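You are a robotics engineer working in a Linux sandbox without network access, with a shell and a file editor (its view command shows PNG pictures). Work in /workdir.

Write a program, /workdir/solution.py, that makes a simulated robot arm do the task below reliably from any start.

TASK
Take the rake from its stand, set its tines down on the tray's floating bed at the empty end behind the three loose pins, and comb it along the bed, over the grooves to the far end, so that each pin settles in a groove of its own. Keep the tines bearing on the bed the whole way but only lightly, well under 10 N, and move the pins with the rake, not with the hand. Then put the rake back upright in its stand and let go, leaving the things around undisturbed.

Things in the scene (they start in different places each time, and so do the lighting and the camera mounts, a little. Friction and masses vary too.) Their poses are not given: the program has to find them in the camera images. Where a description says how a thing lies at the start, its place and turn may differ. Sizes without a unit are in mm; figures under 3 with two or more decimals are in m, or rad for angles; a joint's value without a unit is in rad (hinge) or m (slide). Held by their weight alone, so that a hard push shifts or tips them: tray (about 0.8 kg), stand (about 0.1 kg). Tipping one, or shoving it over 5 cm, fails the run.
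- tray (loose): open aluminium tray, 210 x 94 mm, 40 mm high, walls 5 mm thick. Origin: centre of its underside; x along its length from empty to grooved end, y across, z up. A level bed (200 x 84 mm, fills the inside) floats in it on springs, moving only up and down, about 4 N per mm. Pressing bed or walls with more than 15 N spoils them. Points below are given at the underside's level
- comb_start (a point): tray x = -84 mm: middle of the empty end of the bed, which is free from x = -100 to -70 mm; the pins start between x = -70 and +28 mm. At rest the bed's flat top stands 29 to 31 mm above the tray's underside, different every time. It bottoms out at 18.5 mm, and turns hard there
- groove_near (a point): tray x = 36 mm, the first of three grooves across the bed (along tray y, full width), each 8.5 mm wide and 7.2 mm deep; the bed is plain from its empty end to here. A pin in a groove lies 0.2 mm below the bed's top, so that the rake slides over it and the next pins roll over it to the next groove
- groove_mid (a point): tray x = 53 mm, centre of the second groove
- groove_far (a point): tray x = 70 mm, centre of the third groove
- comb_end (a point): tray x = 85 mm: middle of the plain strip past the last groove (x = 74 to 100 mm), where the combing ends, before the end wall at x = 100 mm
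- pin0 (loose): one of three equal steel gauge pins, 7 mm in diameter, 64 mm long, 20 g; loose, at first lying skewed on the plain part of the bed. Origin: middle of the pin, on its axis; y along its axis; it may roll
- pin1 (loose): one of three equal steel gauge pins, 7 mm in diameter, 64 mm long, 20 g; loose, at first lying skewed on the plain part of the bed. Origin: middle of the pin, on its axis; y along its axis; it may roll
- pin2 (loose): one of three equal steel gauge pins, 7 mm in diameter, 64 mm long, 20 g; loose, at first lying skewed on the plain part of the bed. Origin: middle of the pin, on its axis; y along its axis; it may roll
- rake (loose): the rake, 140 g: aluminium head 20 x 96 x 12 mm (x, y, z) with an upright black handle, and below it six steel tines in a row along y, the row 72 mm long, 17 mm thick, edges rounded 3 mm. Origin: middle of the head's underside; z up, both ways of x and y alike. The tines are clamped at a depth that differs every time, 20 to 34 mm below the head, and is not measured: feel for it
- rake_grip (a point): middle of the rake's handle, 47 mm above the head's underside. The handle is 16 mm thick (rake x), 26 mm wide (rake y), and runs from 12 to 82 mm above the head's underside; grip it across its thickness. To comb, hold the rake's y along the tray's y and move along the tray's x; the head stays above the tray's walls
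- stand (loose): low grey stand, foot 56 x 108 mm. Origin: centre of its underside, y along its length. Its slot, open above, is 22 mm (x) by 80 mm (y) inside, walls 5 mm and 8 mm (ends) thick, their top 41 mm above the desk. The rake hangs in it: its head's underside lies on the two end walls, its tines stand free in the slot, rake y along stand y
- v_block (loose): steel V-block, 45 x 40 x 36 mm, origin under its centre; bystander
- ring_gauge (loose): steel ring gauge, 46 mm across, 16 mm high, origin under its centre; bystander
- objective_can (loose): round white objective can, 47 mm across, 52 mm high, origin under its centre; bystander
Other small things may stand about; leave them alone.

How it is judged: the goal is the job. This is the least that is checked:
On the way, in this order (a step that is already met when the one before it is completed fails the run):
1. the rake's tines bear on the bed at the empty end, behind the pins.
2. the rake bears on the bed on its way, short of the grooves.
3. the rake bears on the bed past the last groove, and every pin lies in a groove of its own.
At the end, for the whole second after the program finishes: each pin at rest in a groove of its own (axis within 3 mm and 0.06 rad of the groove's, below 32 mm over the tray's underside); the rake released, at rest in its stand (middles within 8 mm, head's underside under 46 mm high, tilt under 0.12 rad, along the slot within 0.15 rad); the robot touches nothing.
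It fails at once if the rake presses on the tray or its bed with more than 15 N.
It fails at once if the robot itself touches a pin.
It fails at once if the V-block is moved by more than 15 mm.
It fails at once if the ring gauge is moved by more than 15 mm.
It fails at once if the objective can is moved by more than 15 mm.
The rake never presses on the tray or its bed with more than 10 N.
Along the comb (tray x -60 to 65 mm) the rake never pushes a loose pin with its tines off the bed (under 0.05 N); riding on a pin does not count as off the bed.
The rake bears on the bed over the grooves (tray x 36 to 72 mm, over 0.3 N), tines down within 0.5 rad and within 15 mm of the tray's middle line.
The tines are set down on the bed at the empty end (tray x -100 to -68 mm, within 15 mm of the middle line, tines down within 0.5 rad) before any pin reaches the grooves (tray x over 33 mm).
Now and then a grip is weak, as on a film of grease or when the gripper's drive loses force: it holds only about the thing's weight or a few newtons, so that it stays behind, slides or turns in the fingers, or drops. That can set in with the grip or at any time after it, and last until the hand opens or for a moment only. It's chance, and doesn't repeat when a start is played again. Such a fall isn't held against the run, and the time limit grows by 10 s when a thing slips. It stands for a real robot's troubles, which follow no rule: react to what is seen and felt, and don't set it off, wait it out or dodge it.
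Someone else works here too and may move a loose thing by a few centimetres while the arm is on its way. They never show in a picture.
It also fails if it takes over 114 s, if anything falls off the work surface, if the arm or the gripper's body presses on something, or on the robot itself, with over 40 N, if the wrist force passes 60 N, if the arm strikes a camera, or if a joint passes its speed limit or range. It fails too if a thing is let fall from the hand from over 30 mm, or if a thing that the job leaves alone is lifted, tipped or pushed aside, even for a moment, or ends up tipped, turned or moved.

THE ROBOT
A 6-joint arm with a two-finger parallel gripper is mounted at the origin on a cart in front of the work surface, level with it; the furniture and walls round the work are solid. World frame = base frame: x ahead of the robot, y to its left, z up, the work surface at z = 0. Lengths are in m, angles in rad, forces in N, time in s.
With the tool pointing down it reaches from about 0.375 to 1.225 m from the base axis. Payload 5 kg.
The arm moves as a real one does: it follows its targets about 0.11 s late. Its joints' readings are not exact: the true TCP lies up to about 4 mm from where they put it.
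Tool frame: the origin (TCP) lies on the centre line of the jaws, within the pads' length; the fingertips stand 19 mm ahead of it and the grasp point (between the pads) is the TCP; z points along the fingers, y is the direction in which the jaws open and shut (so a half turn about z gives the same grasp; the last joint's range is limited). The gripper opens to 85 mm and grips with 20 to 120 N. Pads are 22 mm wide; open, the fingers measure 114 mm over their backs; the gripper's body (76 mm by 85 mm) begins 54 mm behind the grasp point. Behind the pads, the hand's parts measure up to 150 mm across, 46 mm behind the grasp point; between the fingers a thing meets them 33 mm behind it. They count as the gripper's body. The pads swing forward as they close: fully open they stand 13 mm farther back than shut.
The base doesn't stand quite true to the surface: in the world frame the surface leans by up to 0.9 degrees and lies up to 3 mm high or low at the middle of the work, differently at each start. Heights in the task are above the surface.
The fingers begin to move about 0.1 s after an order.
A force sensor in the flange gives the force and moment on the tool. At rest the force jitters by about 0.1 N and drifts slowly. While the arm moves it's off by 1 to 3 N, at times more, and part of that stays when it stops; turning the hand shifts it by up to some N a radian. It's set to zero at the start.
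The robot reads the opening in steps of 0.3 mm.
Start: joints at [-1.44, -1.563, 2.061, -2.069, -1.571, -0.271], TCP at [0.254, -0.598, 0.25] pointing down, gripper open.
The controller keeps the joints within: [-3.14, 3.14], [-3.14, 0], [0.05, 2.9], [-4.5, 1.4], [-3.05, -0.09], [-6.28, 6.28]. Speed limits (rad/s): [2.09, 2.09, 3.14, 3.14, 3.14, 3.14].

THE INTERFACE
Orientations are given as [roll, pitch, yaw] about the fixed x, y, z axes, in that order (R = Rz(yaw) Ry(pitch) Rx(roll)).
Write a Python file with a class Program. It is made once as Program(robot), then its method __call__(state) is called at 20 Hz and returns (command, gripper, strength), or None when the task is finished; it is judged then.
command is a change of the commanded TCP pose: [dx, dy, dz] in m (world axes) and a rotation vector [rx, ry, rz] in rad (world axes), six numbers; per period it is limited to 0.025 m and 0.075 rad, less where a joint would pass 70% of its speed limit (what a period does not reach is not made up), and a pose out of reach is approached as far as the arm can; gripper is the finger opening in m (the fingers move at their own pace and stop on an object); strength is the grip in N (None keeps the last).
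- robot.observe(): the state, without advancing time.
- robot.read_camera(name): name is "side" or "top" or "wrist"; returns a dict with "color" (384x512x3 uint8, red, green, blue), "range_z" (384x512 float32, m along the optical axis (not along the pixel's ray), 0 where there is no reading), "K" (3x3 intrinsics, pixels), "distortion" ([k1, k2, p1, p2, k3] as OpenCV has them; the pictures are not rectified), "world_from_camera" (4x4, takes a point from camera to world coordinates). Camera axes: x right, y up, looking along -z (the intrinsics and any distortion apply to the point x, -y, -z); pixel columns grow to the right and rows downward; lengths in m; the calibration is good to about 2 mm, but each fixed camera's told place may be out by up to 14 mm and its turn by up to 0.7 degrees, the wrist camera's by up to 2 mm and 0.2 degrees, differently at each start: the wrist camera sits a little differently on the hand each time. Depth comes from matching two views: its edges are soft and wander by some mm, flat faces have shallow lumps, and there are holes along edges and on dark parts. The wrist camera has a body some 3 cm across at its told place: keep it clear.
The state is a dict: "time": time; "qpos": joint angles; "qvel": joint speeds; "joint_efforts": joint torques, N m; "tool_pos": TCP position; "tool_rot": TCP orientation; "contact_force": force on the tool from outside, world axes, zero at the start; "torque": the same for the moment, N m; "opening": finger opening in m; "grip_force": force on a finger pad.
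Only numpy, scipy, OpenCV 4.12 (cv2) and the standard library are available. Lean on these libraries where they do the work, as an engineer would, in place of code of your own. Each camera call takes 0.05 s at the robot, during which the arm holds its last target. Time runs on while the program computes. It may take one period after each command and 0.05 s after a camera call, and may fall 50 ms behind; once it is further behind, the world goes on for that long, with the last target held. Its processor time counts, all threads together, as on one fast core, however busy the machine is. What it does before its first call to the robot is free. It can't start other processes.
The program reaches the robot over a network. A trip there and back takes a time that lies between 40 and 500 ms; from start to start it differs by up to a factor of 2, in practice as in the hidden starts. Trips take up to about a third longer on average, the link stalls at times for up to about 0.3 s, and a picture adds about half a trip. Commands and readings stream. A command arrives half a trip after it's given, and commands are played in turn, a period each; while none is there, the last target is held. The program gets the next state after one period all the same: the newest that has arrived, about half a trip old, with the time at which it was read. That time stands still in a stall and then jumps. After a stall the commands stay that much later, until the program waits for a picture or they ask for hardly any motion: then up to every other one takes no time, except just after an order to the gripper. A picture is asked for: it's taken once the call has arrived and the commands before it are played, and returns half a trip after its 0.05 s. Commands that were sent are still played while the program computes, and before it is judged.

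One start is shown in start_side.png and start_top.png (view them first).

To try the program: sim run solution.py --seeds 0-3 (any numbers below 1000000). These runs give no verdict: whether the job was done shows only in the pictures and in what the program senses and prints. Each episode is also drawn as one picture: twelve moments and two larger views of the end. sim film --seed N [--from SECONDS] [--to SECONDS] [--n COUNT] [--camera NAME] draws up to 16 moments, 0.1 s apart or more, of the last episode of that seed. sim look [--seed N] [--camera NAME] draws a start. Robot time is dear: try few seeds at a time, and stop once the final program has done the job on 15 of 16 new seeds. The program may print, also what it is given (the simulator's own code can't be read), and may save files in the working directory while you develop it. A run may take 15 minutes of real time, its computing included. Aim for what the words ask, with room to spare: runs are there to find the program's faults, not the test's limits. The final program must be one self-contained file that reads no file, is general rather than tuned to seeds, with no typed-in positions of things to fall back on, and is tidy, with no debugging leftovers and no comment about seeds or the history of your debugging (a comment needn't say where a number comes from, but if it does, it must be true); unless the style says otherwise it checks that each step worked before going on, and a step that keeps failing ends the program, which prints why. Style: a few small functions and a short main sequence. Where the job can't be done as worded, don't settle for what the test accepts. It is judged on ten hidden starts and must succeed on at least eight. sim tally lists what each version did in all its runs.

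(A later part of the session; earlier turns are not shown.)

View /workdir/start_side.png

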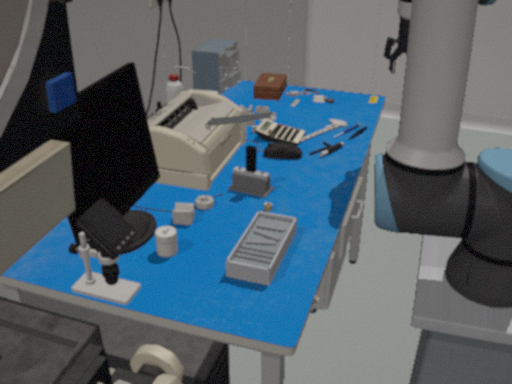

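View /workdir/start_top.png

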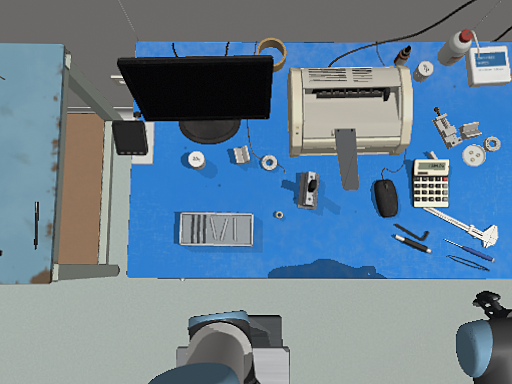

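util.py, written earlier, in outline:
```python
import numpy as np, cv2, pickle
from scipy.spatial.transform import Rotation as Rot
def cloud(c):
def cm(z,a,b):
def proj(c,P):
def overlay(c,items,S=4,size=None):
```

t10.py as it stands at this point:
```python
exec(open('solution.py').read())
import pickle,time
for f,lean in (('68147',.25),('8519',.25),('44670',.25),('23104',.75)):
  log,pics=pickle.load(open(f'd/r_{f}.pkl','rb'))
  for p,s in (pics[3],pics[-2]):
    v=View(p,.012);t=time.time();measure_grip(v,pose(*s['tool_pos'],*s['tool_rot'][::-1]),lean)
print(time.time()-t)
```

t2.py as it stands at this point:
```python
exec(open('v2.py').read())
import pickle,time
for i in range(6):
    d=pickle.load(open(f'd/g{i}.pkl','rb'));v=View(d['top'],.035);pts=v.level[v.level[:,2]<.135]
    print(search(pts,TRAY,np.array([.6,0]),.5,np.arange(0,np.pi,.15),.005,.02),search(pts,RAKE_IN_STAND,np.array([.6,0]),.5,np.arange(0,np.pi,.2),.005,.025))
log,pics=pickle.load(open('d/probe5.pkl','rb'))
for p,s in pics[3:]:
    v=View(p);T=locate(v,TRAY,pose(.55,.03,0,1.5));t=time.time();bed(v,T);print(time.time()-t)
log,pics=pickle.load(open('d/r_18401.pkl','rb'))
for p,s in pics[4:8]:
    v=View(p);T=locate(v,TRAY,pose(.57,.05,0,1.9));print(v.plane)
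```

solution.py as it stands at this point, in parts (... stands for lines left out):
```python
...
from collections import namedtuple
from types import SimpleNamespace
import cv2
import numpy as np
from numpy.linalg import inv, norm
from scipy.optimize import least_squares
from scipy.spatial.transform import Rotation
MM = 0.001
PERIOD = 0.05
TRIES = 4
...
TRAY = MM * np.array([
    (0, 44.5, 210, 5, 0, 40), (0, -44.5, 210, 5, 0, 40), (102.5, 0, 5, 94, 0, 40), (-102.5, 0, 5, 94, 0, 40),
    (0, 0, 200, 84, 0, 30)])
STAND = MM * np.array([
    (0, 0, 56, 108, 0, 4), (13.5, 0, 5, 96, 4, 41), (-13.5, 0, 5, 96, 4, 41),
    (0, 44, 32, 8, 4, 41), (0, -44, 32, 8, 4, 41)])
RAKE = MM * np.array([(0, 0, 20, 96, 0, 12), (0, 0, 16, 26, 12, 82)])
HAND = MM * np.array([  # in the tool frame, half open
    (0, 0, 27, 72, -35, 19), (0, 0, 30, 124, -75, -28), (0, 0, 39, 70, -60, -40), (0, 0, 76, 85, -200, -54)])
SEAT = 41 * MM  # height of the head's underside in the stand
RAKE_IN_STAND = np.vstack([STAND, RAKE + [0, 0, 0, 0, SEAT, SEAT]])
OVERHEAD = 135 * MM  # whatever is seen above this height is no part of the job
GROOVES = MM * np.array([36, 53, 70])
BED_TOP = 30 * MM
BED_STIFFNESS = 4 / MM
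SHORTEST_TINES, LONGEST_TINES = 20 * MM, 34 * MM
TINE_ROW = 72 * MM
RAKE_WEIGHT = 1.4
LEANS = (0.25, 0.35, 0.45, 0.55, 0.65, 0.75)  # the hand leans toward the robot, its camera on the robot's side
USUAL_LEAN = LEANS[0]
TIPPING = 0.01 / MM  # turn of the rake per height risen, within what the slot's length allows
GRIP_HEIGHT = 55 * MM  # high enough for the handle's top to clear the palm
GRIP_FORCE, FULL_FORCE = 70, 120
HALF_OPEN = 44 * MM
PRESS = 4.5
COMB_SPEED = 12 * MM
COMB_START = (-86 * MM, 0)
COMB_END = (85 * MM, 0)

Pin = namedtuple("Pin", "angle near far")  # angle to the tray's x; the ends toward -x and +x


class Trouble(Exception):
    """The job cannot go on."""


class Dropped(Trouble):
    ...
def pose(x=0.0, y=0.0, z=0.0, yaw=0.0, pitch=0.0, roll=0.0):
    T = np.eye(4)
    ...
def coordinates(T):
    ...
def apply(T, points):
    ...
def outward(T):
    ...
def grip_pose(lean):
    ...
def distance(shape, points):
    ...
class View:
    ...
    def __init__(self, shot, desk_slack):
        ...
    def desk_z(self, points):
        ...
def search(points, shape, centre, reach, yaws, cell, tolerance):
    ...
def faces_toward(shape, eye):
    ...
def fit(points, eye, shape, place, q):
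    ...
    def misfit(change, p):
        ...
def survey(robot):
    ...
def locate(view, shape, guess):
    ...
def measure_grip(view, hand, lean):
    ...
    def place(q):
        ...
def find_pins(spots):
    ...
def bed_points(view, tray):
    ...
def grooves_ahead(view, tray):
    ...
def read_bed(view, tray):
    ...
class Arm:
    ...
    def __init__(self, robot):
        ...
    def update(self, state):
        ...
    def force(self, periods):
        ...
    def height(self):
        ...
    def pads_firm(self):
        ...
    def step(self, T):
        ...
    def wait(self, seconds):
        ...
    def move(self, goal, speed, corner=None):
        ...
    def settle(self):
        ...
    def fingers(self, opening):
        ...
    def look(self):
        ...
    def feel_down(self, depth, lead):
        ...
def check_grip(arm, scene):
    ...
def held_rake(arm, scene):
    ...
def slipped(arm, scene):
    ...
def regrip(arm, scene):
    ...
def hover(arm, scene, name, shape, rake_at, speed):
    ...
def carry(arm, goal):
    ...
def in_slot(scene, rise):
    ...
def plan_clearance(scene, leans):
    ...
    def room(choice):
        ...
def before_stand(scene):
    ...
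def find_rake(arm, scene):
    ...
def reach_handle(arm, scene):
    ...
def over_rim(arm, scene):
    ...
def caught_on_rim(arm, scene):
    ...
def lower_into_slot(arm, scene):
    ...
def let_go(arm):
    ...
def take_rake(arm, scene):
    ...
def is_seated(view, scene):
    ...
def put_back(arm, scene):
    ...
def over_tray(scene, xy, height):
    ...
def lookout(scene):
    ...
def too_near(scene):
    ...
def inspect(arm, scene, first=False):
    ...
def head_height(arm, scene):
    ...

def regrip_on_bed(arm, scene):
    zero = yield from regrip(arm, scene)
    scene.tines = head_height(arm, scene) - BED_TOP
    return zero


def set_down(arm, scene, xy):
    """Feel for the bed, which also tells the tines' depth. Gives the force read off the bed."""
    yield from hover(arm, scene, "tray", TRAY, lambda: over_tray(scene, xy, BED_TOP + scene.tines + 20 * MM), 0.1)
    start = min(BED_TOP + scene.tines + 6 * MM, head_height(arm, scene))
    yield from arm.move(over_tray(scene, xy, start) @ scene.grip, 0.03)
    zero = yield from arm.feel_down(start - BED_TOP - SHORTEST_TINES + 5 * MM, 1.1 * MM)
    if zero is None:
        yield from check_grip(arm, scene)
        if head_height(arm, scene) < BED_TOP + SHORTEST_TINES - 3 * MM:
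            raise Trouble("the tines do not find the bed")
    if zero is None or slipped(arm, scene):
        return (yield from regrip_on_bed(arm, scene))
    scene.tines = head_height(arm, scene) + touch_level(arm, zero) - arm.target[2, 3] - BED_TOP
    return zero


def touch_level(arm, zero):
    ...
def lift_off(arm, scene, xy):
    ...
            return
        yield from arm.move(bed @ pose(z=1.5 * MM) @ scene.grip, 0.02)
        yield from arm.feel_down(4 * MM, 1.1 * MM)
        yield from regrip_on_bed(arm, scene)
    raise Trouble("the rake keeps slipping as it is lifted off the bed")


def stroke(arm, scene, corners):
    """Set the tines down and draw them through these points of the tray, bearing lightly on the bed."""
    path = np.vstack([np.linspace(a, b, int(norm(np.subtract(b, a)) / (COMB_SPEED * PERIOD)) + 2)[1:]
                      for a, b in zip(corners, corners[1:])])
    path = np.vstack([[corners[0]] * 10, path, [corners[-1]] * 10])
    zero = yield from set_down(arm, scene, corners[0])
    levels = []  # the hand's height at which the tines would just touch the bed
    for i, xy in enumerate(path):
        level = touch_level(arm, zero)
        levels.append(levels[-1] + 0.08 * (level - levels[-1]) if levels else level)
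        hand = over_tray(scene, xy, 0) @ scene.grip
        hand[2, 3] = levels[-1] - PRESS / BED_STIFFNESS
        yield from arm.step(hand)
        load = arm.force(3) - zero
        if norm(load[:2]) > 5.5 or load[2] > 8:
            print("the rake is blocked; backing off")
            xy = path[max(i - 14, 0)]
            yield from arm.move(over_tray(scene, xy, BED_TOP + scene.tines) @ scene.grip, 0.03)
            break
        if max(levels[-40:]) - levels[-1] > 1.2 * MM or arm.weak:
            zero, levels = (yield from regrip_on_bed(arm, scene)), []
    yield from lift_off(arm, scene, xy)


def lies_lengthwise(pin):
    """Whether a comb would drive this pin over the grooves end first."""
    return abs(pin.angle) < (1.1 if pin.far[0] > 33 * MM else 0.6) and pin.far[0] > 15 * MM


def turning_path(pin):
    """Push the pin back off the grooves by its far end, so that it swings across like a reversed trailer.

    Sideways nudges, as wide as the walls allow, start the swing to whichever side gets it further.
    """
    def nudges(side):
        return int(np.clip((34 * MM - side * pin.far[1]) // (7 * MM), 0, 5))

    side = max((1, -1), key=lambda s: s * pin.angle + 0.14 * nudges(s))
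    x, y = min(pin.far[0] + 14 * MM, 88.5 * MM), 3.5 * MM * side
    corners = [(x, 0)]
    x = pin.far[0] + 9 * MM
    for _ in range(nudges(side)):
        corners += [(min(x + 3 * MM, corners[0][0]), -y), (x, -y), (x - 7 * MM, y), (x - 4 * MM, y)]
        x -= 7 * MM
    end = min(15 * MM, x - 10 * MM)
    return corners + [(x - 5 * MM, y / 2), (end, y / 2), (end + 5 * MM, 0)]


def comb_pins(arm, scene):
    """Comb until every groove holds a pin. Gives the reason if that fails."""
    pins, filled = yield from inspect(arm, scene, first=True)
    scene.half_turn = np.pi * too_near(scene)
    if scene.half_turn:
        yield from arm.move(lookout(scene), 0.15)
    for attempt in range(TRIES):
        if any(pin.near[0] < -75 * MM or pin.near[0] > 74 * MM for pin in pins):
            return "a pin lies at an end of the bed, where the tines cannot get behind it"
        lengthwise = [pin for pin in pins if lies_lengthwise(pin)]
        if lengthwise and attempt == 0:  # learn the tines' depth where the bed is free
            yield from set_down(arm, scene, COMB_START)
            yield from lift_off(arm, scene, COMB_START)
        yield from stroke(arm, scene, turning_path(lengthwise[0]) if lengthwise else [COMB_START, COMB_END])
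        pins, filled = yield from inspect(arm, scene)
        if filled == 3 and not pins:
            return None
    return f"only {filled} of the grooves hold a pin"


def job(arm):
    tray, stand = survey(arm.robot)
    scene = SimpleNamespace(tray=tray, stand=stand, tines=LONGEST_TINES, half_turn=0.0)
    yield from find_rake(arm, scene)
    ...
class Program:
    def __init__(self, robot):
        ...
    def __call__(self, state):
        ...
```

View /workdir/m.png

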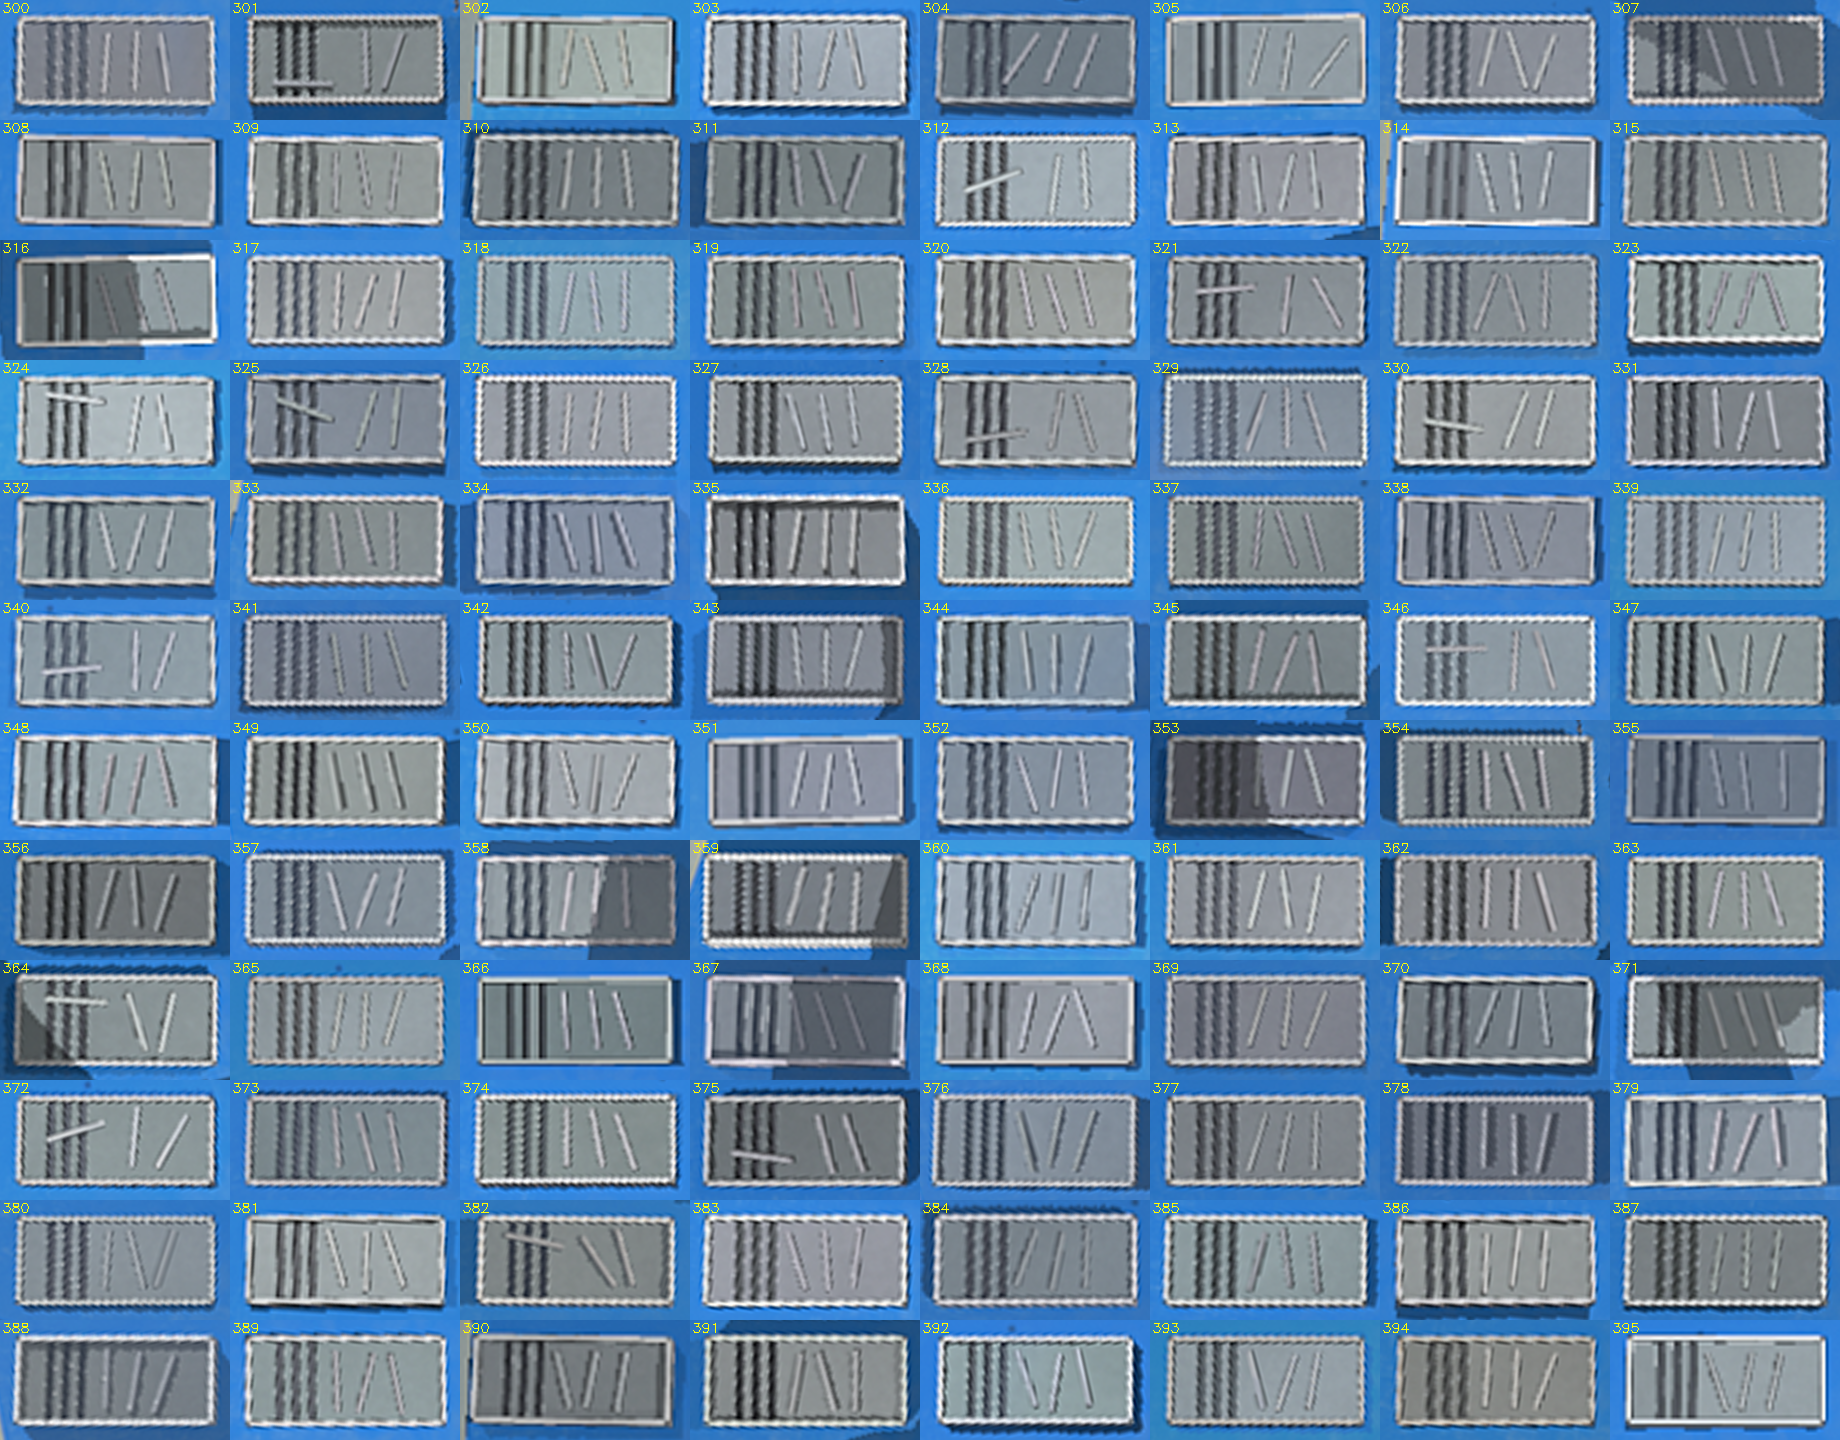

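```bash
cd /workdir; python3 - <<'E'
s=open('solution_dbg.py').read()
def rep(a,b):
    global s
    assert a in s,a
    s=s.replace(a,b)
rep("BED_TOP + scene.tines + 6 * MM, head","BED_TOP + scene.tines + 9 * MM, head")
rep("def stroke(arm, scene, corners):","def stroke(arm, scene, corners, riding=False):")
rep('''bearing lightly on the bed."""
    path''','''bearing lightly on the bed.

    A hand that sinks means that the rake slides in the fingers, unless it is `riding` on a pin and may come off it.
    """
    path''')
rep("if max(levels[-40:]) - levels[-1] > 1.2 * MM or arm.weak:","if arm.weak or (max(levels[-40:]) - levels[-1] > 1.2 * MM and not riding):")
rep('''    return abs(pin.angle) < (1.1 if pin.far[0] > 33 * MM else 0.6) and pin.far[0] > 15 * MM
''','''    over_grooves = (pin.near[0] + pin.far[0]) / 2 > 25 * MM
    return abs(pin.angle) < (1.1 if over_grooves else 0.6) and pin.far[0] > 15 * MM
''')
rep("min(pin.far[0] + 14 * MM, 88.5 * MM)","min(pin.far[0] + 14 * MM, END_LIMIT)")
rep("COMB_END = (85 * MM, 0)\n","COMB_END = (85 * MM, 0)\nEND_LIMIT = 88.5 * MM  # the tines are then 3 mm from an end wall\n")
a=s.index("    for attempt in range(TRIES):");b=s.index("        pins, filled = yield from inspect(arm, scene)\n")
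s=s[:a]+'''    for attempt in range(TRIES):
        if any(pin.near[0] > 74 * MM for pin in pins):
            return "a pin lies past the grooves, where the tines cannot get behind it"
        rear = min((pin.near[0] for pin in pins), default=0)
        start = (np.clip(rear - 14 * MM, -END_LIMIT, COMB_START[0]), 0)
        lengthwise = [pin for pin in pins if lies_lengthwise(pin)]
        if rear < -76.5 * MM:
            print("a pin reaches into the empty end; rolling it out under the tines")
            yield from stroke(arm, scene, [start, (-63 * MM, 0)], riding=True)
        elif lengthwise:
            print("a pin lies lengthwise over the grooves; turning it")
            if attempt == 0:  # learn the tines' depth where the bed is free
                yield from set_down(arm, scene, start)
                yield from lift_off(arm, scene, start)
            yield from stroke(arm, scene, turning_path(lengthwise[0]))
        else:
            yield from stroke(arm, scene, [start, COMB_END])
'''+s[b:]
open('solution_dbg.py','w').write(s)
E
cat solution_dbg.py wrap.txt > dev.py; sim run dev.py --seeds 210,305,321,301 | grep -v -E "DBG (t |grip|locate)"
```

```text
seed 210: ran (69.67 s, 3.41 s of it while the program computed)
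  peaks (forces smoothed over 0.04 s; joint_speed as a share of its limit): {'wrist_N': 4.88, 'joint_speed': 0.43}
  printed:
    DBG survey [0.562 0.159 1.65  0.53 ] [ 0.467 -0.241  1.35   0.407]
    DBG lean 0.25 0
    DBG bed [(72, [0.0, -27.0], [19.0, 33.0]), (58, [-85.0, -27.0], [-52.0, 27.0]), (58, [-51.0, -29.0], [-17.0, 24.0])] [-6.9, -6.4, -6.3]
    a pin reaches into the empty end; rolling it out under the tines
    DBG touch 22.475 0.0301799892955069
    DBG stroke 25.6167 [-0.3 -1.4  2.7] [-0.  -0.7  3.5] [0.6 0.6 4.2]
    DBG bed [(72, [-1.0, -28.0], [19.0, 33.0]), (58, [-48.0, -32.0], [-15.0, 23.0]), (72, [-54.0, -29.0], [-34.0, 30.0])] [-6.9, -6.4, -6.2]
    DBG touch 34.65 0.03018719799409976
    DBG stroke 49.9583 [-0.6 -2.2  2.6] [ 0.  -1.1  3.4] [ 0.7 -0.   4.7]
    DBG bed [] [-0.8, -0.5, -0.6]
    DBG lean 0.25 0
    DBG seated 197 -0.00013098973678216108
    done: three pins in their grooves, the rake back in its stand
    d/r_72143.pkl
seed 305: ran (86.33 s, 4.01 s of it while the program computed)
  peaks (forces smoothed over 0.04 s; joint_speed as a share of its limit): {'wrist_N': 3.91, 'joint_speed': 0.42}
  printed:
    DBG survey [0.444 0.072 1.65  0.537] [ 0.439 -0.273  1.65   0.436]
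    DBG lean 0.25 0
    DBG bed [(76, [0.0, -35.0], [16.0, 27.0]), (82, [-28.0, -30.0], [-19.0, 34.0]), (53, [-83.0, -16.0], [-48.0, 29.0])] [-7.1, -6.8, -6.4]
    a pin reaches into the empty end; rolling it out under the tines
    DBG touch 20.6417 0.03655025789672671
    DBG stroke 23.775 [-0.5 -1.4  3. ] [ 0.4 -0.4  3.9] [1.4 0.8 4.5]
    DBG bed [(82, [-27.0, -30.0], [-18.0, 34.0]), (76, [0.0, -35.0], [16.0, 27.0]), (53, [-80.0, -27.0], [-41.0, 24.0])] [-6.7, -6.4, -6.1]
    a pin reaches into the empty end; rolling it out under the tines
    DBG touch 36.4 0.02999199272142823
    DBG stroke 39.5583 [-0.8 -2.   3. ] [-0.3 -0.9  3.8] [0.3 0.8 4.6]
    DBG bed [(77, [1.0, -36.0], [16.0, 27.0]), (66, [-54.0, -29.0], [-28.0, 29.0]), (82, [-27.0, -28.0], [-18.0, 34.0])] [-6.7, -6.2, -5.9]
    DBG touch 50.2167 0.03021150965890705
    DBG stroke 65.5083 [-0.7 -2.1  3.1] [-0.1 -1.4  4. ] [0.6 0.6 5.1]
    DBG bed [] [-0.5, -0.8, -0.5]
    DBG lean 0.25 0
    DBG seated 320 -3.267786022510821e-05
    done: three pins in their grooves, the rake back in its stand
    d/r_93524.pkl
seed 321: ran (118.85 s, 4.49 s of it while the program computed)
  peaks (forces smoothed over 0.04 s; joint_speed as a share of its limit): {'wrist_N': 5.11, 'joint_speed': 0.41}
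  printed:
    DBG survey [0.524 0.105 1.65  0.506] [ 0.459 -0.365  1.5    0.492]
    DBG lean 0.25 0
    the grip slipped or weakened; gripping again
    DBG lean 0.25 0
    DBG bed [(5, [11.0, -14.0], [75.0, -8.0]), (86, [-25.0, -28.0], [-20.0, 35.0]), (-60, [-82.0, 30.0], [-51.0, -24.0])] [-6.6, -6.6, -5.9]
    a pin reaches into the empty end; rolling it out under the tines
    DBG touch 40.3667 0.021352838944320163
    DBG stroke 43.5083 [-0.4 -1.4  3. ] [-0.1 -0.7  3.8] [0.4 0.3 5.5]
    DBG bed [(5, [11.0, -13.0], [76.0, -8.0]), (86, [-24.0, -26.0], [-20.0, 35.0]), (-72, [-53.0, 30.0], [-33.0, -31.0])] [-6.7, -6.4, -5.9]
    a pin lies lengthwise over the grooves; turning it
    DBG touch 55.0333 0.023500979182479814
    DBG stroke 69.6583 [-1.7 -0.9  2.9] [-0.3  0.5  3.7] [1.1 1.7 4.9]
    DBG bed [(59, [-29.0, -35.0], [5.0, 20.0]), (86, [-32.0, -30.0], [-27.0, 36.0]), (-72, [-56.0, 30.0], [-37.0, -31.0])] [-7.0, -6.9, -6.2]
    DBG touch 81.5833 0.02134001936781421
    DBG stroke 96.9 [-0.6 -1.8  3. ] [ 0.1 -1.2  3.8] [0.5 0.4 5. ]
    DBG bed [] [-0.5, -0.5, -0.6]
    DBG lean 0.25 0
    DBG seated 308 0.00014400870129248344
    done: three pins in their grooves, the rake back in its stand
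    d/r_93877.pkl
seed 301: ran (93.23 s, 3.67 s of it while the program computed)
  peaks (forces smoothed over 0.04 s; joint_speed as a share of its limit): {'wrist_N': 5.48, 'joint_speed': 0.4}
  printed:
    DBG survey [ 0.557 -0.069  1.95   0.526] [ 0.422 -0.399  1.2    0.45 ]
    DBG lean 0.25 0
    DBG bed [(-1, [14.0, 28.0], [76.0, 27.0]), (-89, [-24.0, 24.0], [-23.0, -32.0]), (72, [-62.0, -28.0], [-46.0, 24.0])] [-5.8, -6.0, -5.7]
    a pin lies lengthwise over the grooves; turning it
    DBG touch 24.325 0.022014115961496578
    DBG touch 32.925 0.024281279355259186
    DBG stroke 47.5417 [-2.  -1.2  2.9] [-0.4  0.5  3.7] [1.2 1.8 4.5]
    DBG bed [(-41, [-39.0, 38.0], [8.0, -3.0]), (71, [-68.0, -25.0], [-48.0, 34.0]), (90, [-41.0, -32.0], [-41.0, 32.0])] [-6.9, -6.4, -6.0]
    DBG touch 58.1917 0.022071407664112627
    DBG stroke 73.5167 [-0.8 -3.5  2.9] [ 0.4 -1.2  3.6] [1.2 0.8 4.6]
    DBG bed [(-90, [95.0, 33.0], [95.0, -20.0])] [-1.2, -1.0, -3.7]
    DBG lean 0.25 0
    DBG seated 288 3.81139935433511e-05
    stopped: a pin lies past the grooves, where the tines cannot get behind it
    d/r_90192.pkl
seed 210 drawn, picture: /workdir/pics/film_44_210.png
seed 301 drawn, picture: /workdir/pics/film_44_301.png
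seed 305 drawn, picture: /workdir/pics/film_44_305.png
seed 321 drawn, picture: /workdir/pics/film_44_321.png
4 run
```

```bash
cd /workdir; sim film --seed 301 --from 61 --to 73.5 --n 12 --camera wrist; cp pics/$(ls -t pics | head -1) m.png; python3 -c "
from util import *
log,pics=pickle.load(open('d/r_93877.pkl','rb'));print([round(s['time'],1) for p,s in pics])"
```

View /workdir/m.png

```text
picture: /workdir/pics/part_6_301.png
[0.3, 4.3, 6.4, 11.0, 19.4, 24.1, 28.4, 30.2, 45.1, 46.8, 50.2, 71.3, 73.4, 75.4, 98.4, 101.0, 104.9, 106.9, 117.2]
```

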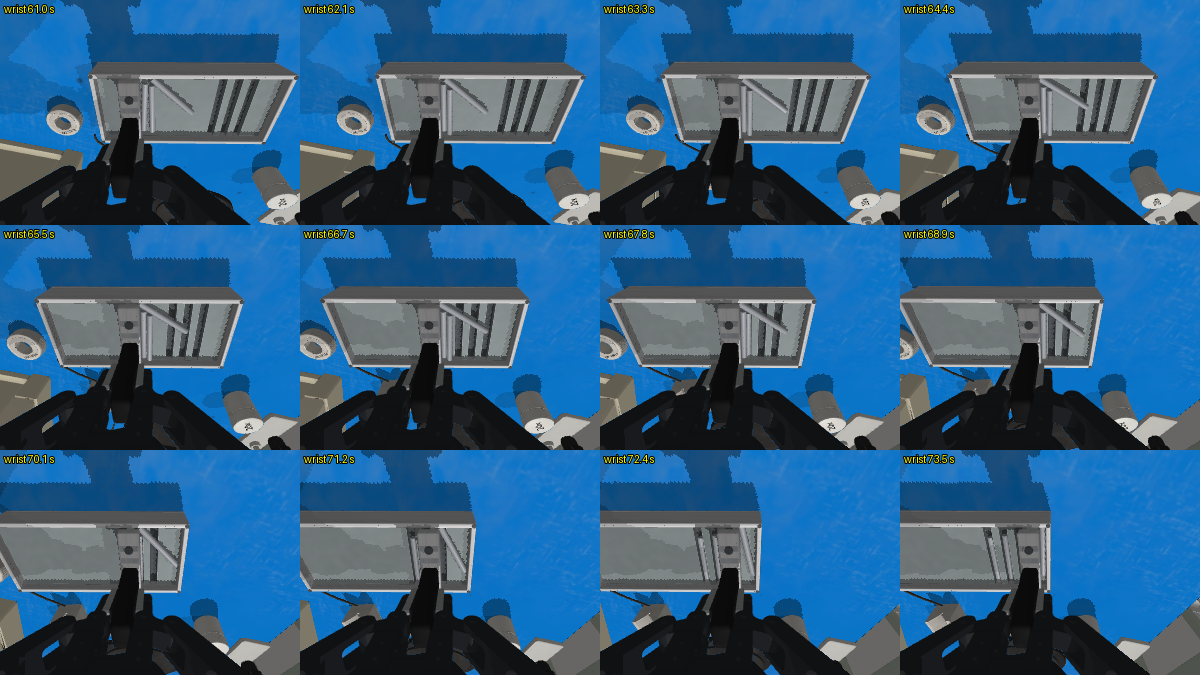

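```bash
cd /workdir; python3 - <<'E'
s=open('solution_dbg.py').read()
def rep(a,b):
    global s
    assert a in s,a
    s=s.replace(a,b)
a=s.index("def lies_lengthwise");b=s.index("def comb_pins")
s=s[:a]+'''def lies_lengthwise(pin):
    """Whether a comb would drive this pin over the grooves end first."""
    over_grooves = (pin.near[0] + pin.far[0]) / 2 > 25 * MM
    return abs(pin.angle) < (1.1 if over_grooves else 0.85) and pin.far[0] > 0


def turning_path(pin):
    """Push the pin back off the grooves by its far end, so that it swings across like a reversed trailer.

    Sideways nudges, as wide as the walls allow, start the swing and take that end over to one wall,
    which leaves room for the other end. Each moves it about 6 mm and turns the pin about 0.13 rad.
    """
    def nudges(side):
        return int(max((33 * MM - side * pin.far[1]) // (6 * MM), 0))

    side = max((1, -1), key=lambda s: min(s * pin.angle + 0.13 * nudges(s), 0.55) - 0.01 * nudges(s))
    landing = min(pin.far[0] + 15 * MM, END_LIMIT)
    corners, x, y = [(landing, 0)], pin.far[0] + 10 * MM, 3.5 * MM * side
    for _ in range(nudges(side)):
        corners += [(min(x + 3 * MM, landing), -y), (x, -y), (x - 6 * MM, y), (x - 3 * MM, y)]
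        x -= 6 * MM
    end = min(15 * MM, x - 5 * MM)
    return corners + [(end, y / 2), (end + 5 * MM, 0)]


'''+s[b:]
rep("def set_down(arm, scene, xy):","def set_down(arm, scene, xy, riding=False):")
rep("BED_TOP + scene.tines + 9 * MM, head","BED_TOP + scene.tines + (10 if riding else 6) * MM, head")
rep("set_down(arm, scene, corners[0])","set_down(arm, scene, corners[0], riding)")
rep("COMB_SPEED = 12 * MM","COMB_SPEED = 14 * MM")
rep("a pin lies lengthwise over the grooves; turning it","a pin lies lengthwise; turning it across")
open('solution_dbg.py','w').write(s)
E
cat solution_dbg.py wrap.txt > dev.py; sim run dev.py --seeds 301,324,382,304,346 | grep -v -E "DBG (t |grip|locate|lean|seated|survey)"
```

```text
seed 301: ran (93.02 s, 3.63 s of it while the program computed)
  peaks (forces smoothed over 0.04 s; joint_speed as a share of its limit): {'wrist_N': 5.41, 'joint_speed': 0.4}
  printed:
    DBG bed [(-1, [14.0, 28.0], [76.0, 27.0]), (72, [-63.0, -29.0], [-45.0, 24.0]), (-89, [-24.0, 24.0], [-23.0, -31.0])] [-6.2, -6.2, -4.7]
    a pin lies lengthwise; turning it across
    DBG touch 23.4833 0.022063352939066472
    DBG touch 31.2167 0.024129997324112903
    DBG stroke 50.3167 [-1.9 -1.3  2.9] [-0.3  0.4  3.7] [1.5 1.8 4.6]
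    DBG bed [(71, [-67.0, -26.0], [-46.0, 33.0]), (-52, [-33.0, 34.0], [6.0, -16.0]), (-90, [-39.0, 32.0], [-39.0, -32.0])] [-6.9, -6.4, -6.6]
    DBG touch 60.0917 0.0221971211262057
    DBG stroke 73.35 [-0.3 -2.1  2.7] [ 0.4 -1.2  3.6] [1.3 0.7 4.9]
    DBG bed [] [-0.4, -0.5, -0.7]
    done: three pins in their grooves, the rake back in its stand
    d/r_90192.pkl
seed 324: ran (96.72 s, 3.77 s of it while the program computed)
  peaks (forces smoothed over 0.04 s; joint_speed as a share of its limit): {'wrist_N': 3.93, 'joint_speed': 0.49}
  printed:
    DBG bed [(-8, [12.0, -19.0], [74.0, -27.0]), (82, [-25.0, -27.0], [-16.0, 35.0]), (-78, [-58.0, 34.0], [-46.0, -26.0])] [-6.4, -6.1, -6.0]
    a pin lies lengthwise; turning it across
    DBG touch 24.0667 0.022346437287346935
    DBG touch 32.325 0.025039196178452183
    DBG stroke 51.4667 [-1.6 -1.1  2.5] [0.  0.1 3.4] [1.6 1.1 4.7]
    DBG bed [(49, [-36.0, -30.0], [6.0, 18.0]), (-78, [-60.0, 34.0], [-46.0, -29.0]), (83, [-41.0, -25.0], [-33.0, 37.0])] [-6.8, -6.4, -6.4]
    DBG touch 62.9833 0.02243244170797168
    DBG stroke 76.2333 [-0.9 -2.7  3.1] [-0.4 -1.2  3.8] [0.3 0.2 4.6]
    DBG bed [(90, [94.0, -37.0], [94.0, 22.0])] [-0.6, -0.6, -5.9]
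    stopped: a pin lies past the grooves, where the tines cannot get behind it
    d/r_67968.pkl
seed 382: ran (104.71 s, 5.06 s of it while the program computed)
  peaks (forces smoothed over 0.04 s; joint_speed as a share of its limit): {'wrist_N': 4.72, 'joint_speed': 0.45}
  printed:
    DBG bed [(-11, [15.0, -14.0], [75.0, -26.0]), (-56, [-42.0, 27.0], [-7.0, -23.0]), (-73, [-61.0, 27.0], [-42.0, -35.0])] [-5.9, -5.9, -5.3]
    a pin lies lengthwise; turning it across
    DBG touch 20.5167 0.02828433280999501
    DBG touch 29.3 0.027006684700167427
    DBG stroke 47.2167 [-1.5 -1.1  3.1] [0.1 0.6 3.9] [1.7 1.7 4.8]
    DBG bed [(30, [-55.0, -18.0], [7.0, 17.0]), (-47, [-85.0, 20.0], [-36.0, -32.0]), (-73, [-82.0, 12.0], [-67.0, -37.0])] [-6.8, -6.6, -6.0]
    a pin reaches into the empty end; rolling it out under the tines
    DBG touch 55.35 0.03476918470670212
    DBG stroke 58.2083 [-0.9 -1.2  3.3] [-0.6 -0.7  3.8] [-0.3 -0.3  4.7]
    DBG bed [(29, [-50.0, -14.0], [11.0, 20.0]), (-73, [-73.0, 23.0], [-55.0, -37.0]), (-61, [-63.0, 16.0], [-34.0, -37.0])] [-6.8, -6.7, -6.1]
    a pin lies lengthwise; turning it across
    DBG touch 70.0333 0.02739872336151393
    DBG stroke 75.2417 [-1.3 -1.   3.5] [-0.   0.5  4. ] [1.5 1.8 5.1]
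    DBG bed [(34, [-63.0, -7.0], [-6.0, 32.0]), (-51, [-82.0, 19.0], [-36.0, -37.0]), (-72, [-83.0, 16.0], [-66.0, -37.0])] [-6.9, -6.6, -6.0]
    a pin reaches into the empty end; rolling it out under the tines
    DBG touch 83.0833 0.03463258823917627
    DBG stroke 85.95 [-0.9 -1.3  3.2] [-0.5 -0.7  3.6] [0.1 0.  4.1]
    DBG bed [(34, [-57.0, -4.0], [1.0, 35.0]), (-72, [-73.0, 23.0], [-54.0, -36.0]), (-64, [-64.0, 18.0], [-37.0, -37.0])] [-6.6, -6.6, -6.2]
    stopped: only 0 of the grooves hold a pin
    d/r_80620.pkl
seed 304: ran (102.94 s, 3.66 s of it while the program computed)
  peaks (forces smoothed over 0.04 s; joint_speed as a share of its limit): {'wrist_N': 4.92, 'joint_speed': 0.46}
  printed:
    the grip slipped or weakened; gripping again
    the grip slipped or weakened; gripping again
    the grip slipped or weakened; gripping again
    DBG bed [(57, [-3.0, -27.0], [32.0, 26.0]), (70, [-34.0, -34.0], [-11.0, 27.0]), (70, [-64.0, -28.0], [-43.0, 33.0])] [-6.7, -6.7, -6.7]
    DBG touch 67.65 0.02869027645223017
    DBG stroke 80.9167 [-0.9 -2.   3.4] [-0.  -1.2  3.9] [0.5 0.1 4.6]
    DBG bed [] [-0.6, -0.8, -0.8]
    done: three pins in their grooves, the rake back in its stand
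    d/r_67170.pkl
seed 346: ran (90.23 s, 3.86 s of it while the program computed)
  peaks (forces smoothed over 0.04 s; joint_speed as a share of its limit): {'wrist_N': 4.31, 'joint_speed': 0.45}
  printed:
    DBG bed [(1, [10.0, -12.0], [74.0, -10.0]), (86, [-24.0, -31.0], [-19.0, 32.0]), (-72, [-63.0, 30.0], [-43.0, -31.0])] [-6.4, -5.9, -4.8]
    a pin lies lengthwise; turning it across
    DBG touch 22.1583 0.027598278745126173
    DBG touch 31.4083 0.027445787224025187
    DBG stroke 46.7 [-1.6 -1.4  2.8] [0.1 0.4 3.7] [1.9 1.6 4.9]
    DBG bed [(86, [-37.0, -31.0], [-32.0, 33.0]), (56, [-30.0, -34.0], [5.0, 19.0]), (-73, [-62.0, 30.0], [-43.0, -31.0])] [-6.6, -6.4, -6.0]
    DBG touch 56.6083 0.02764221022381834
    DBG stroke 69.8417 [-0.9 -1.9  2.5] [-0.3 -1.   3.4] [0.3 0.6 4.7]
    DBG bed [] [-0.6, -0.6, -0.5]
    done: three pins in their grooves, the rake back in its stand
    d/r_74528.pkl
seed 301 drawn, picture: /workdir/pics/film_49_301.png
seed 304 drawn, picture: /workdir/pics/film_49_304.png
seed 324 drawn, picture: /workdir/pics/film_49_324.png
seed 346 drawn, picture: /workdir/pics/film_49_346.png
seed 382 drawn, picture: /workdir/pics/film_49_382.png
5 run
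```

```bash
cd /workdir; which gcc cc g++ clang tcc; python3 -c "import numba"; python3 -c "
from util import *
for f in ('67170','93877'):
  log,pics=pickle.load(open(f'd/r_{f}.pkl','rb'));ev=[];last=None
  for s in log:
    if s['opening']<.0175:
      g=s['grip_force']
      if last is None or abs(g-last)>5: ev.append((round(s['time'],1),round(g)));last=g
    else: last=None
  print(ev,[round(s['time'],1) for p,s in pics])
"; cat > t13.py <<'E'
exec(open('solution_dbg.py').read())
import pickle
from util import sheet
log,pics=pickle.load(open('d/r_67170.pkl','rb'))
for p,s in pics[1:11]:
    if s['opening']<.02: measure_grip(View(p,.012),pose(*s['tool_pos'],*s['tool_rot'][::-1]),.25);print(s['tool_pos'],s['tool_rot'])
log,pics=pickle.load(open('d/r_18401.pkl','rb'))
E
python3 t13.py
```

```text
[(8.9, 68), (10.0, 36), (10.0, 26), (24.7, 69), (25.0, 29), (25.0, 9), (37.8, 68), (38.1, 21), (38.1, 13), (38.6, 98), (38.6, 117), (48.6, 69), (53.4, 70)] [0.3, 4.2, 6.4, 11.2, 22.3, 26.9, 35.4, 40.1, 51.0, 55.5, 59.2, 61.0, 82.4, 85.0, 88.4, 90.4, 101.2]
[(8.8, 11), (8.9, 70), (9.1, 21), (9.2, 7), (21.9, 70)] [0.3, 4.3, 6.4, 11.0, 19.4, 24.1, 28.4, 30.2, 45.1, 46.8, 50.2, 71.3, 73.4, 75.4, 98.4, 101.0, 104.9, 106.9, 117.2]
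DBG grip [1.6, 0.0, -0.2, -107.1] 0.86 196 288
[ 0.5401 -0.2573  0.1311] [ 3.1414  0.3498 -3.0104]
DBG grip [-2.6, 0.3, -38.1, -105.6] 0.81 187 283
[ 0.5403 -0.2578  0.1312] [ 3.1415  0.35   -3.0117]
DBG grip [1.2, -0.3, -4.0, -104.7] 0.88 211 296
[ 0.5402 -0.2579  0.1311] [ 3.1414  0.3498 -3.0088]
DBG grip [1.6, 0.1, -0.2, -106.7] 0.87 207 285
[ 0.5405 -0.258   0.1311] [ 3.1414  0.3498 -3.007 ]
DBG grip [1.5, 0.2, -0.1, -104.2] 0.87 219 290
[0.5745 0.0407 0.1729] [ 3.1415  0.2497 -3.0624]
which: no gcc in (/usr/local/sbin:/usr/local/bin:/usr/sbin:/usr/bin:/sbin:/bin)
which: no cc in (/usr/local/sbin:/usr/local/bin:/usr/sbin:/usr/bin:/sbin:/bin)
which: no g++ in (/usr/local/sbin:/usr/local/bin:/usr/sbin:/usr/bin:/sbin:/bin)
which: no clang in (/usr/local/sbin:/usr/local/bin:/usr/sbin:/usr/bin:/sbin:/bin)
which: no tcc in (/usr/local/sbin:/usr/local/bin:/usr/sbin:/usr/bin:/sbin:/bin)
Traceback (most recent call last):
  File "<string>", line 1, in <module>
    import numba
ModuleNotFoundError: No module named 'numba'
```

```bash
cd /workdir; cat > push.py <<'E'
"""Quasi-static planar model of three pins pushed by a notched rake (mm, rad). Development only."""
import numpy as np
np.set_printoptions(precision=1,suppress=True,linewidth=170)
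def rot(a,p):
    c,s=np.cos(a)[...,None],np.sin(a)[...,None]
    return np.stack([c*p[...,0]-s*p[...,1],s*p[...,0]+c*p[...,1]],-1)
def box(p,h):
    d=np.abs(p)-h;o=np.maximum(d,0);n=np.linalg.norm(o,axis=-1);ins=n==0
    g=np.where(ins[...,None],(d==d.max(-1,keepdims=True))*1.,o/np.maximum(n,1e-9)[...,None])*np.sign(p)
    return np.where(ins,d.max(-1),n),g
COR=np.array([[32,3.5],[32,-3.5],[-32,3.5],[-32,-3.5]]);H=np.array([32,3.5])
cr=lambda a,b:a[...,0]*b[...,1]-a[...,1]*b[...,0]
def simulate(q,paths,mu,gap,rho=20,K=7):
    """q (N,3,3) pins; paths (N,T,3) rake x,y,yaw"""
    q=q.copy();N=len(q);I=np.arange(N);mu=np.broadcast_to(mu,N);gap=np.broadcast_to(gap,N)
    w=(72-5*gap)/6;pitch=w+gap;W=np.array([1,1,1/rho**2]);worst=np.zeros(N)
    cy=((np.arange(6)-2.5)[None,:,None]*pitch[:,None,None]+np.array([-1,1])*(w/2-3)[:,None,None]).reshape(N,12)
    circ=np.stack([np.full((N,12),-5.5),cy],-1);th=np.stack([np.full(N,5.5),w/2-3],-1)[:,None]
    for t in range(1,paths.shape[1]):
        r,dr=paths[:,t-1],paths[:,t]-paths[:,t-1];C=[]
        cs=[q[:,i,None,:2]+rot(q[:,i,2],COR[None]) for i in range(3)]
        l=rot(-r[:,2],cs[0]-r[:,None,:2]);k=np.clip(np.round(l[...,1]/pitch[:,None]+2.5),0,5);l[...,1]-=(k-2.5)*pitch[:,None]
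        d,g=box(l,th);C.append((d-3,rot(r[:,2],g),cs[0],0,3))
        c=r[:,None,:2]+rot(r[:,2],circ);d,g=box(rot(-q[:,0,2],c-q[:,0,None,:2]),H);g=rot(q[:,0,2],g);C.append((d-3,-g,c-3*g,0,3))
        for i in range(3):
            C.append((42-np.abs(cs[i][...,1]),np.stack([0*cs[i][...,1],-np.sign(cs[i][...,1])],-1),cs[i],i,4))
        for i,j in((0,1),(1,0),(1,2),(2,1),(0,2)):
            d,g=box(rot(-q[:,j,2],cs[i]-q[:,j,None,:2]),H);C.append((d,rot(q[:,j,2],g),cs[i],i,j))
        d=np.hstack([c[0] for c in C]);o=np.argpartition(d,K,1)[:,:K];J=I[:,None]
        d=d[J,o];n=np.hstack([c[1] for c in C])[J,o];p=np.hstack([c[2] for c in C])[J,o]
        A=np.concatenate([[c[3]]*c[0].shape[1] for c in C])[o];B=np.concatenate([[c[4]]*c[0].shape[1] for c in C])[o]
        tt=np.stack([-n[...,1],n[...,0]],-1);rows=[]
        vr=(dr[:,None,:2]+dr[:,None,2:]*np.stack([-(p-r[:,None,:2])[...,1],(p-r[:,None,:2])[...,0]],-1))*(B==3)[...,None]
        for e in (n,tt):
            Jm=np.stack([((A==i)*1.-(B==i))[...,None]*np.concatenate([e,cr(p-q[:,i,None,:2],e)[...,None]],-1) for i in range(3)],2).reshape(N,K,9)
            rows.append((Jm,Jm*np.tile(W,3),(e*vr).sum(-1)))
        m=[1/(a*b).sum(-1) for a,b,_ in rows];v=np.zeros((N,9));ln=np.zeros((N,K));lt=np.zeros((N,K))
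        ks=[k for k in range(K) if (d[:,k]<1).any()]
        for it in range(6):
            for k in ks:
                a,b,u=rows[0];x=np.maximum(ln[:,k]-m[0][:,k]*(np.einsum('ij,ij->i',a[:,k],v)-u[:,k]+d[:,k]),0);v+=b[:,k]*(x-ln[:,k])[:,None];ln[:,k]=x
                a,b,u=rows[1];x=np.clip(lt[:,k]-m[1][:,k]*(np.einsum('ij,ij->i',a[:,k],v)-u[:,k]),-mu*x,mu*x);v+=b[:,k]*(x-lt[:,k])[:,None];lt[:,k]=x
        q+=v.reshape(N,3,3);worst=np.maximum(worst,-d.min(1))
    return q,worst
def dense(cs,step=.6):
    cs=np.array(cs,float);return np.vstack([np.linspace(a,b,int((np.linalg.norm((b-a)[:2])+30*abs(b-a)[2])/step)+2)[1:] for a,b in zip(cs,cs[1:])])
def pad(P):
    T=max(map(len,P));return np.array([np.vstack([p,np.repeat(p[-1:],T-len(p),0)]) for p in P])
def pin(a,b):
    a,b=np.array(a,float),np.array(b,float);return np.r_[(a+b)/2,np.arctan2(*(b-a)[::-1])]
def ends(q): 
    u=32*np.stack([np.cos(q[...,2]),np.sin(q[...,2])],-1);return q[...,:2]-u,q[...,:2]+u
def current(q):
    B=ends(q)[1];n=lambda s:int(max((33-s*B[1])//6,0));s=max((1,-1),key=lambda s:min(s*q[2]+.13*n(s),.55)-.01*n(s))
    L=min(B[0]+15,88.5);c,x,y=[(L,0,0)],B[0]+10,3.5*s
    for _ in range(n(s)): c+=[(min(x+3,L),-y,0),(x,-y,0),(x-6,y,0),(x-3,y,0)];x-=6
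    e=min(15,x-5);return c+[(e,y/2,0),(e+5,0,0)]
if __name__=='__main__':
    cases=np.array([[pin((13,28),(76,27)),pin((-24,24),(-23,-31)),pin((-63,-29),(-45,24))],[pin((12,-19),(74,-27)),pin((-25,-27),(-16,35)),pin((-58,34),(-46,-26))],
      [pin((14,-14),(75,-26)),pin((-42,27),(-7,-23)),pin((-61,27),(-42,-35))],[pin((10,-12),(74,-10)),pin((-24,-31),(-19,32)),pin((-63,30),(-43,-31))]])
    print('measured: -52 B(6,-16) | 49 B(6,18) | 30 B(7,17) | 56 B(5,19)')
    from scipy.signal import lfilter
    P=pad([dense(current(c[0]),.7) for c in cases]);P=lfilter([.35],[1,-.65],P-P[:,:1],axis=1)+P[:,:1]
    for gap in(0,2,4):
      for mu in(.2,.4):
        q,w=simulate(cases,P,mu,gap);print(gap,mu,np.degrees(q[:,0,2]),ends(q[:,0])[1].ravel(),w)
E
time python3 push.py; python3 -c "
import cv2
a=cv2.imread('pics/film_34_201.png');cv2.imwrite('m.png',cv2.resize(a[300:345,735:785],None,fx=14,fy=14,interpolation=cv2.INTER_CUBIC))"
```

View /workdir/m.png

```text
measured: -52 B(6,-16) | 49 B(6,18) | 30 B(7,17) | 56 B(5,19)
0 0.2 [-87.5  76.5  61.   90. ] [  4.  -22.1   4.1  21.1   6.2  15.7   4.1  24.6] [0.  0.  0.1 0. ]
0 0.4 [-85.   84.3  83.5  90. ] [  4.1 -22.1   4.   22.    4.1  22.    4.1  24.9] [0. 0. 0. 0.]
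2 0.2 [-62.7  62.7  62.6  82.6] [  6.8 -16.5   6.8  16.5   6.8  16.5   4.1  21.9] [0.1 0.1 0.1 0. ]
2 0.4 [-61.6  82.2  77.2  90. ] [  8.2 -16.    4.1  21.9   4.1  21.2   4.1  23.4] [1.4 0.  1.  0. ]
4 0.2 [-27.5  42.8  42.9  42.7] [9.  9.4 8.9 4.  8.8 4.1 9.  3.9] [0.1 0.1 0.2 0.1]
4 0.4 [-27.7  42.7  43.2  63. ] [ 8.8  9.1  9.   4.   8.7  4.3  9.7 16.6] [0.1 0.2 0.3 1.4]

real	0m3.061s
user	0m3.471s
sys	0m0.116s
```

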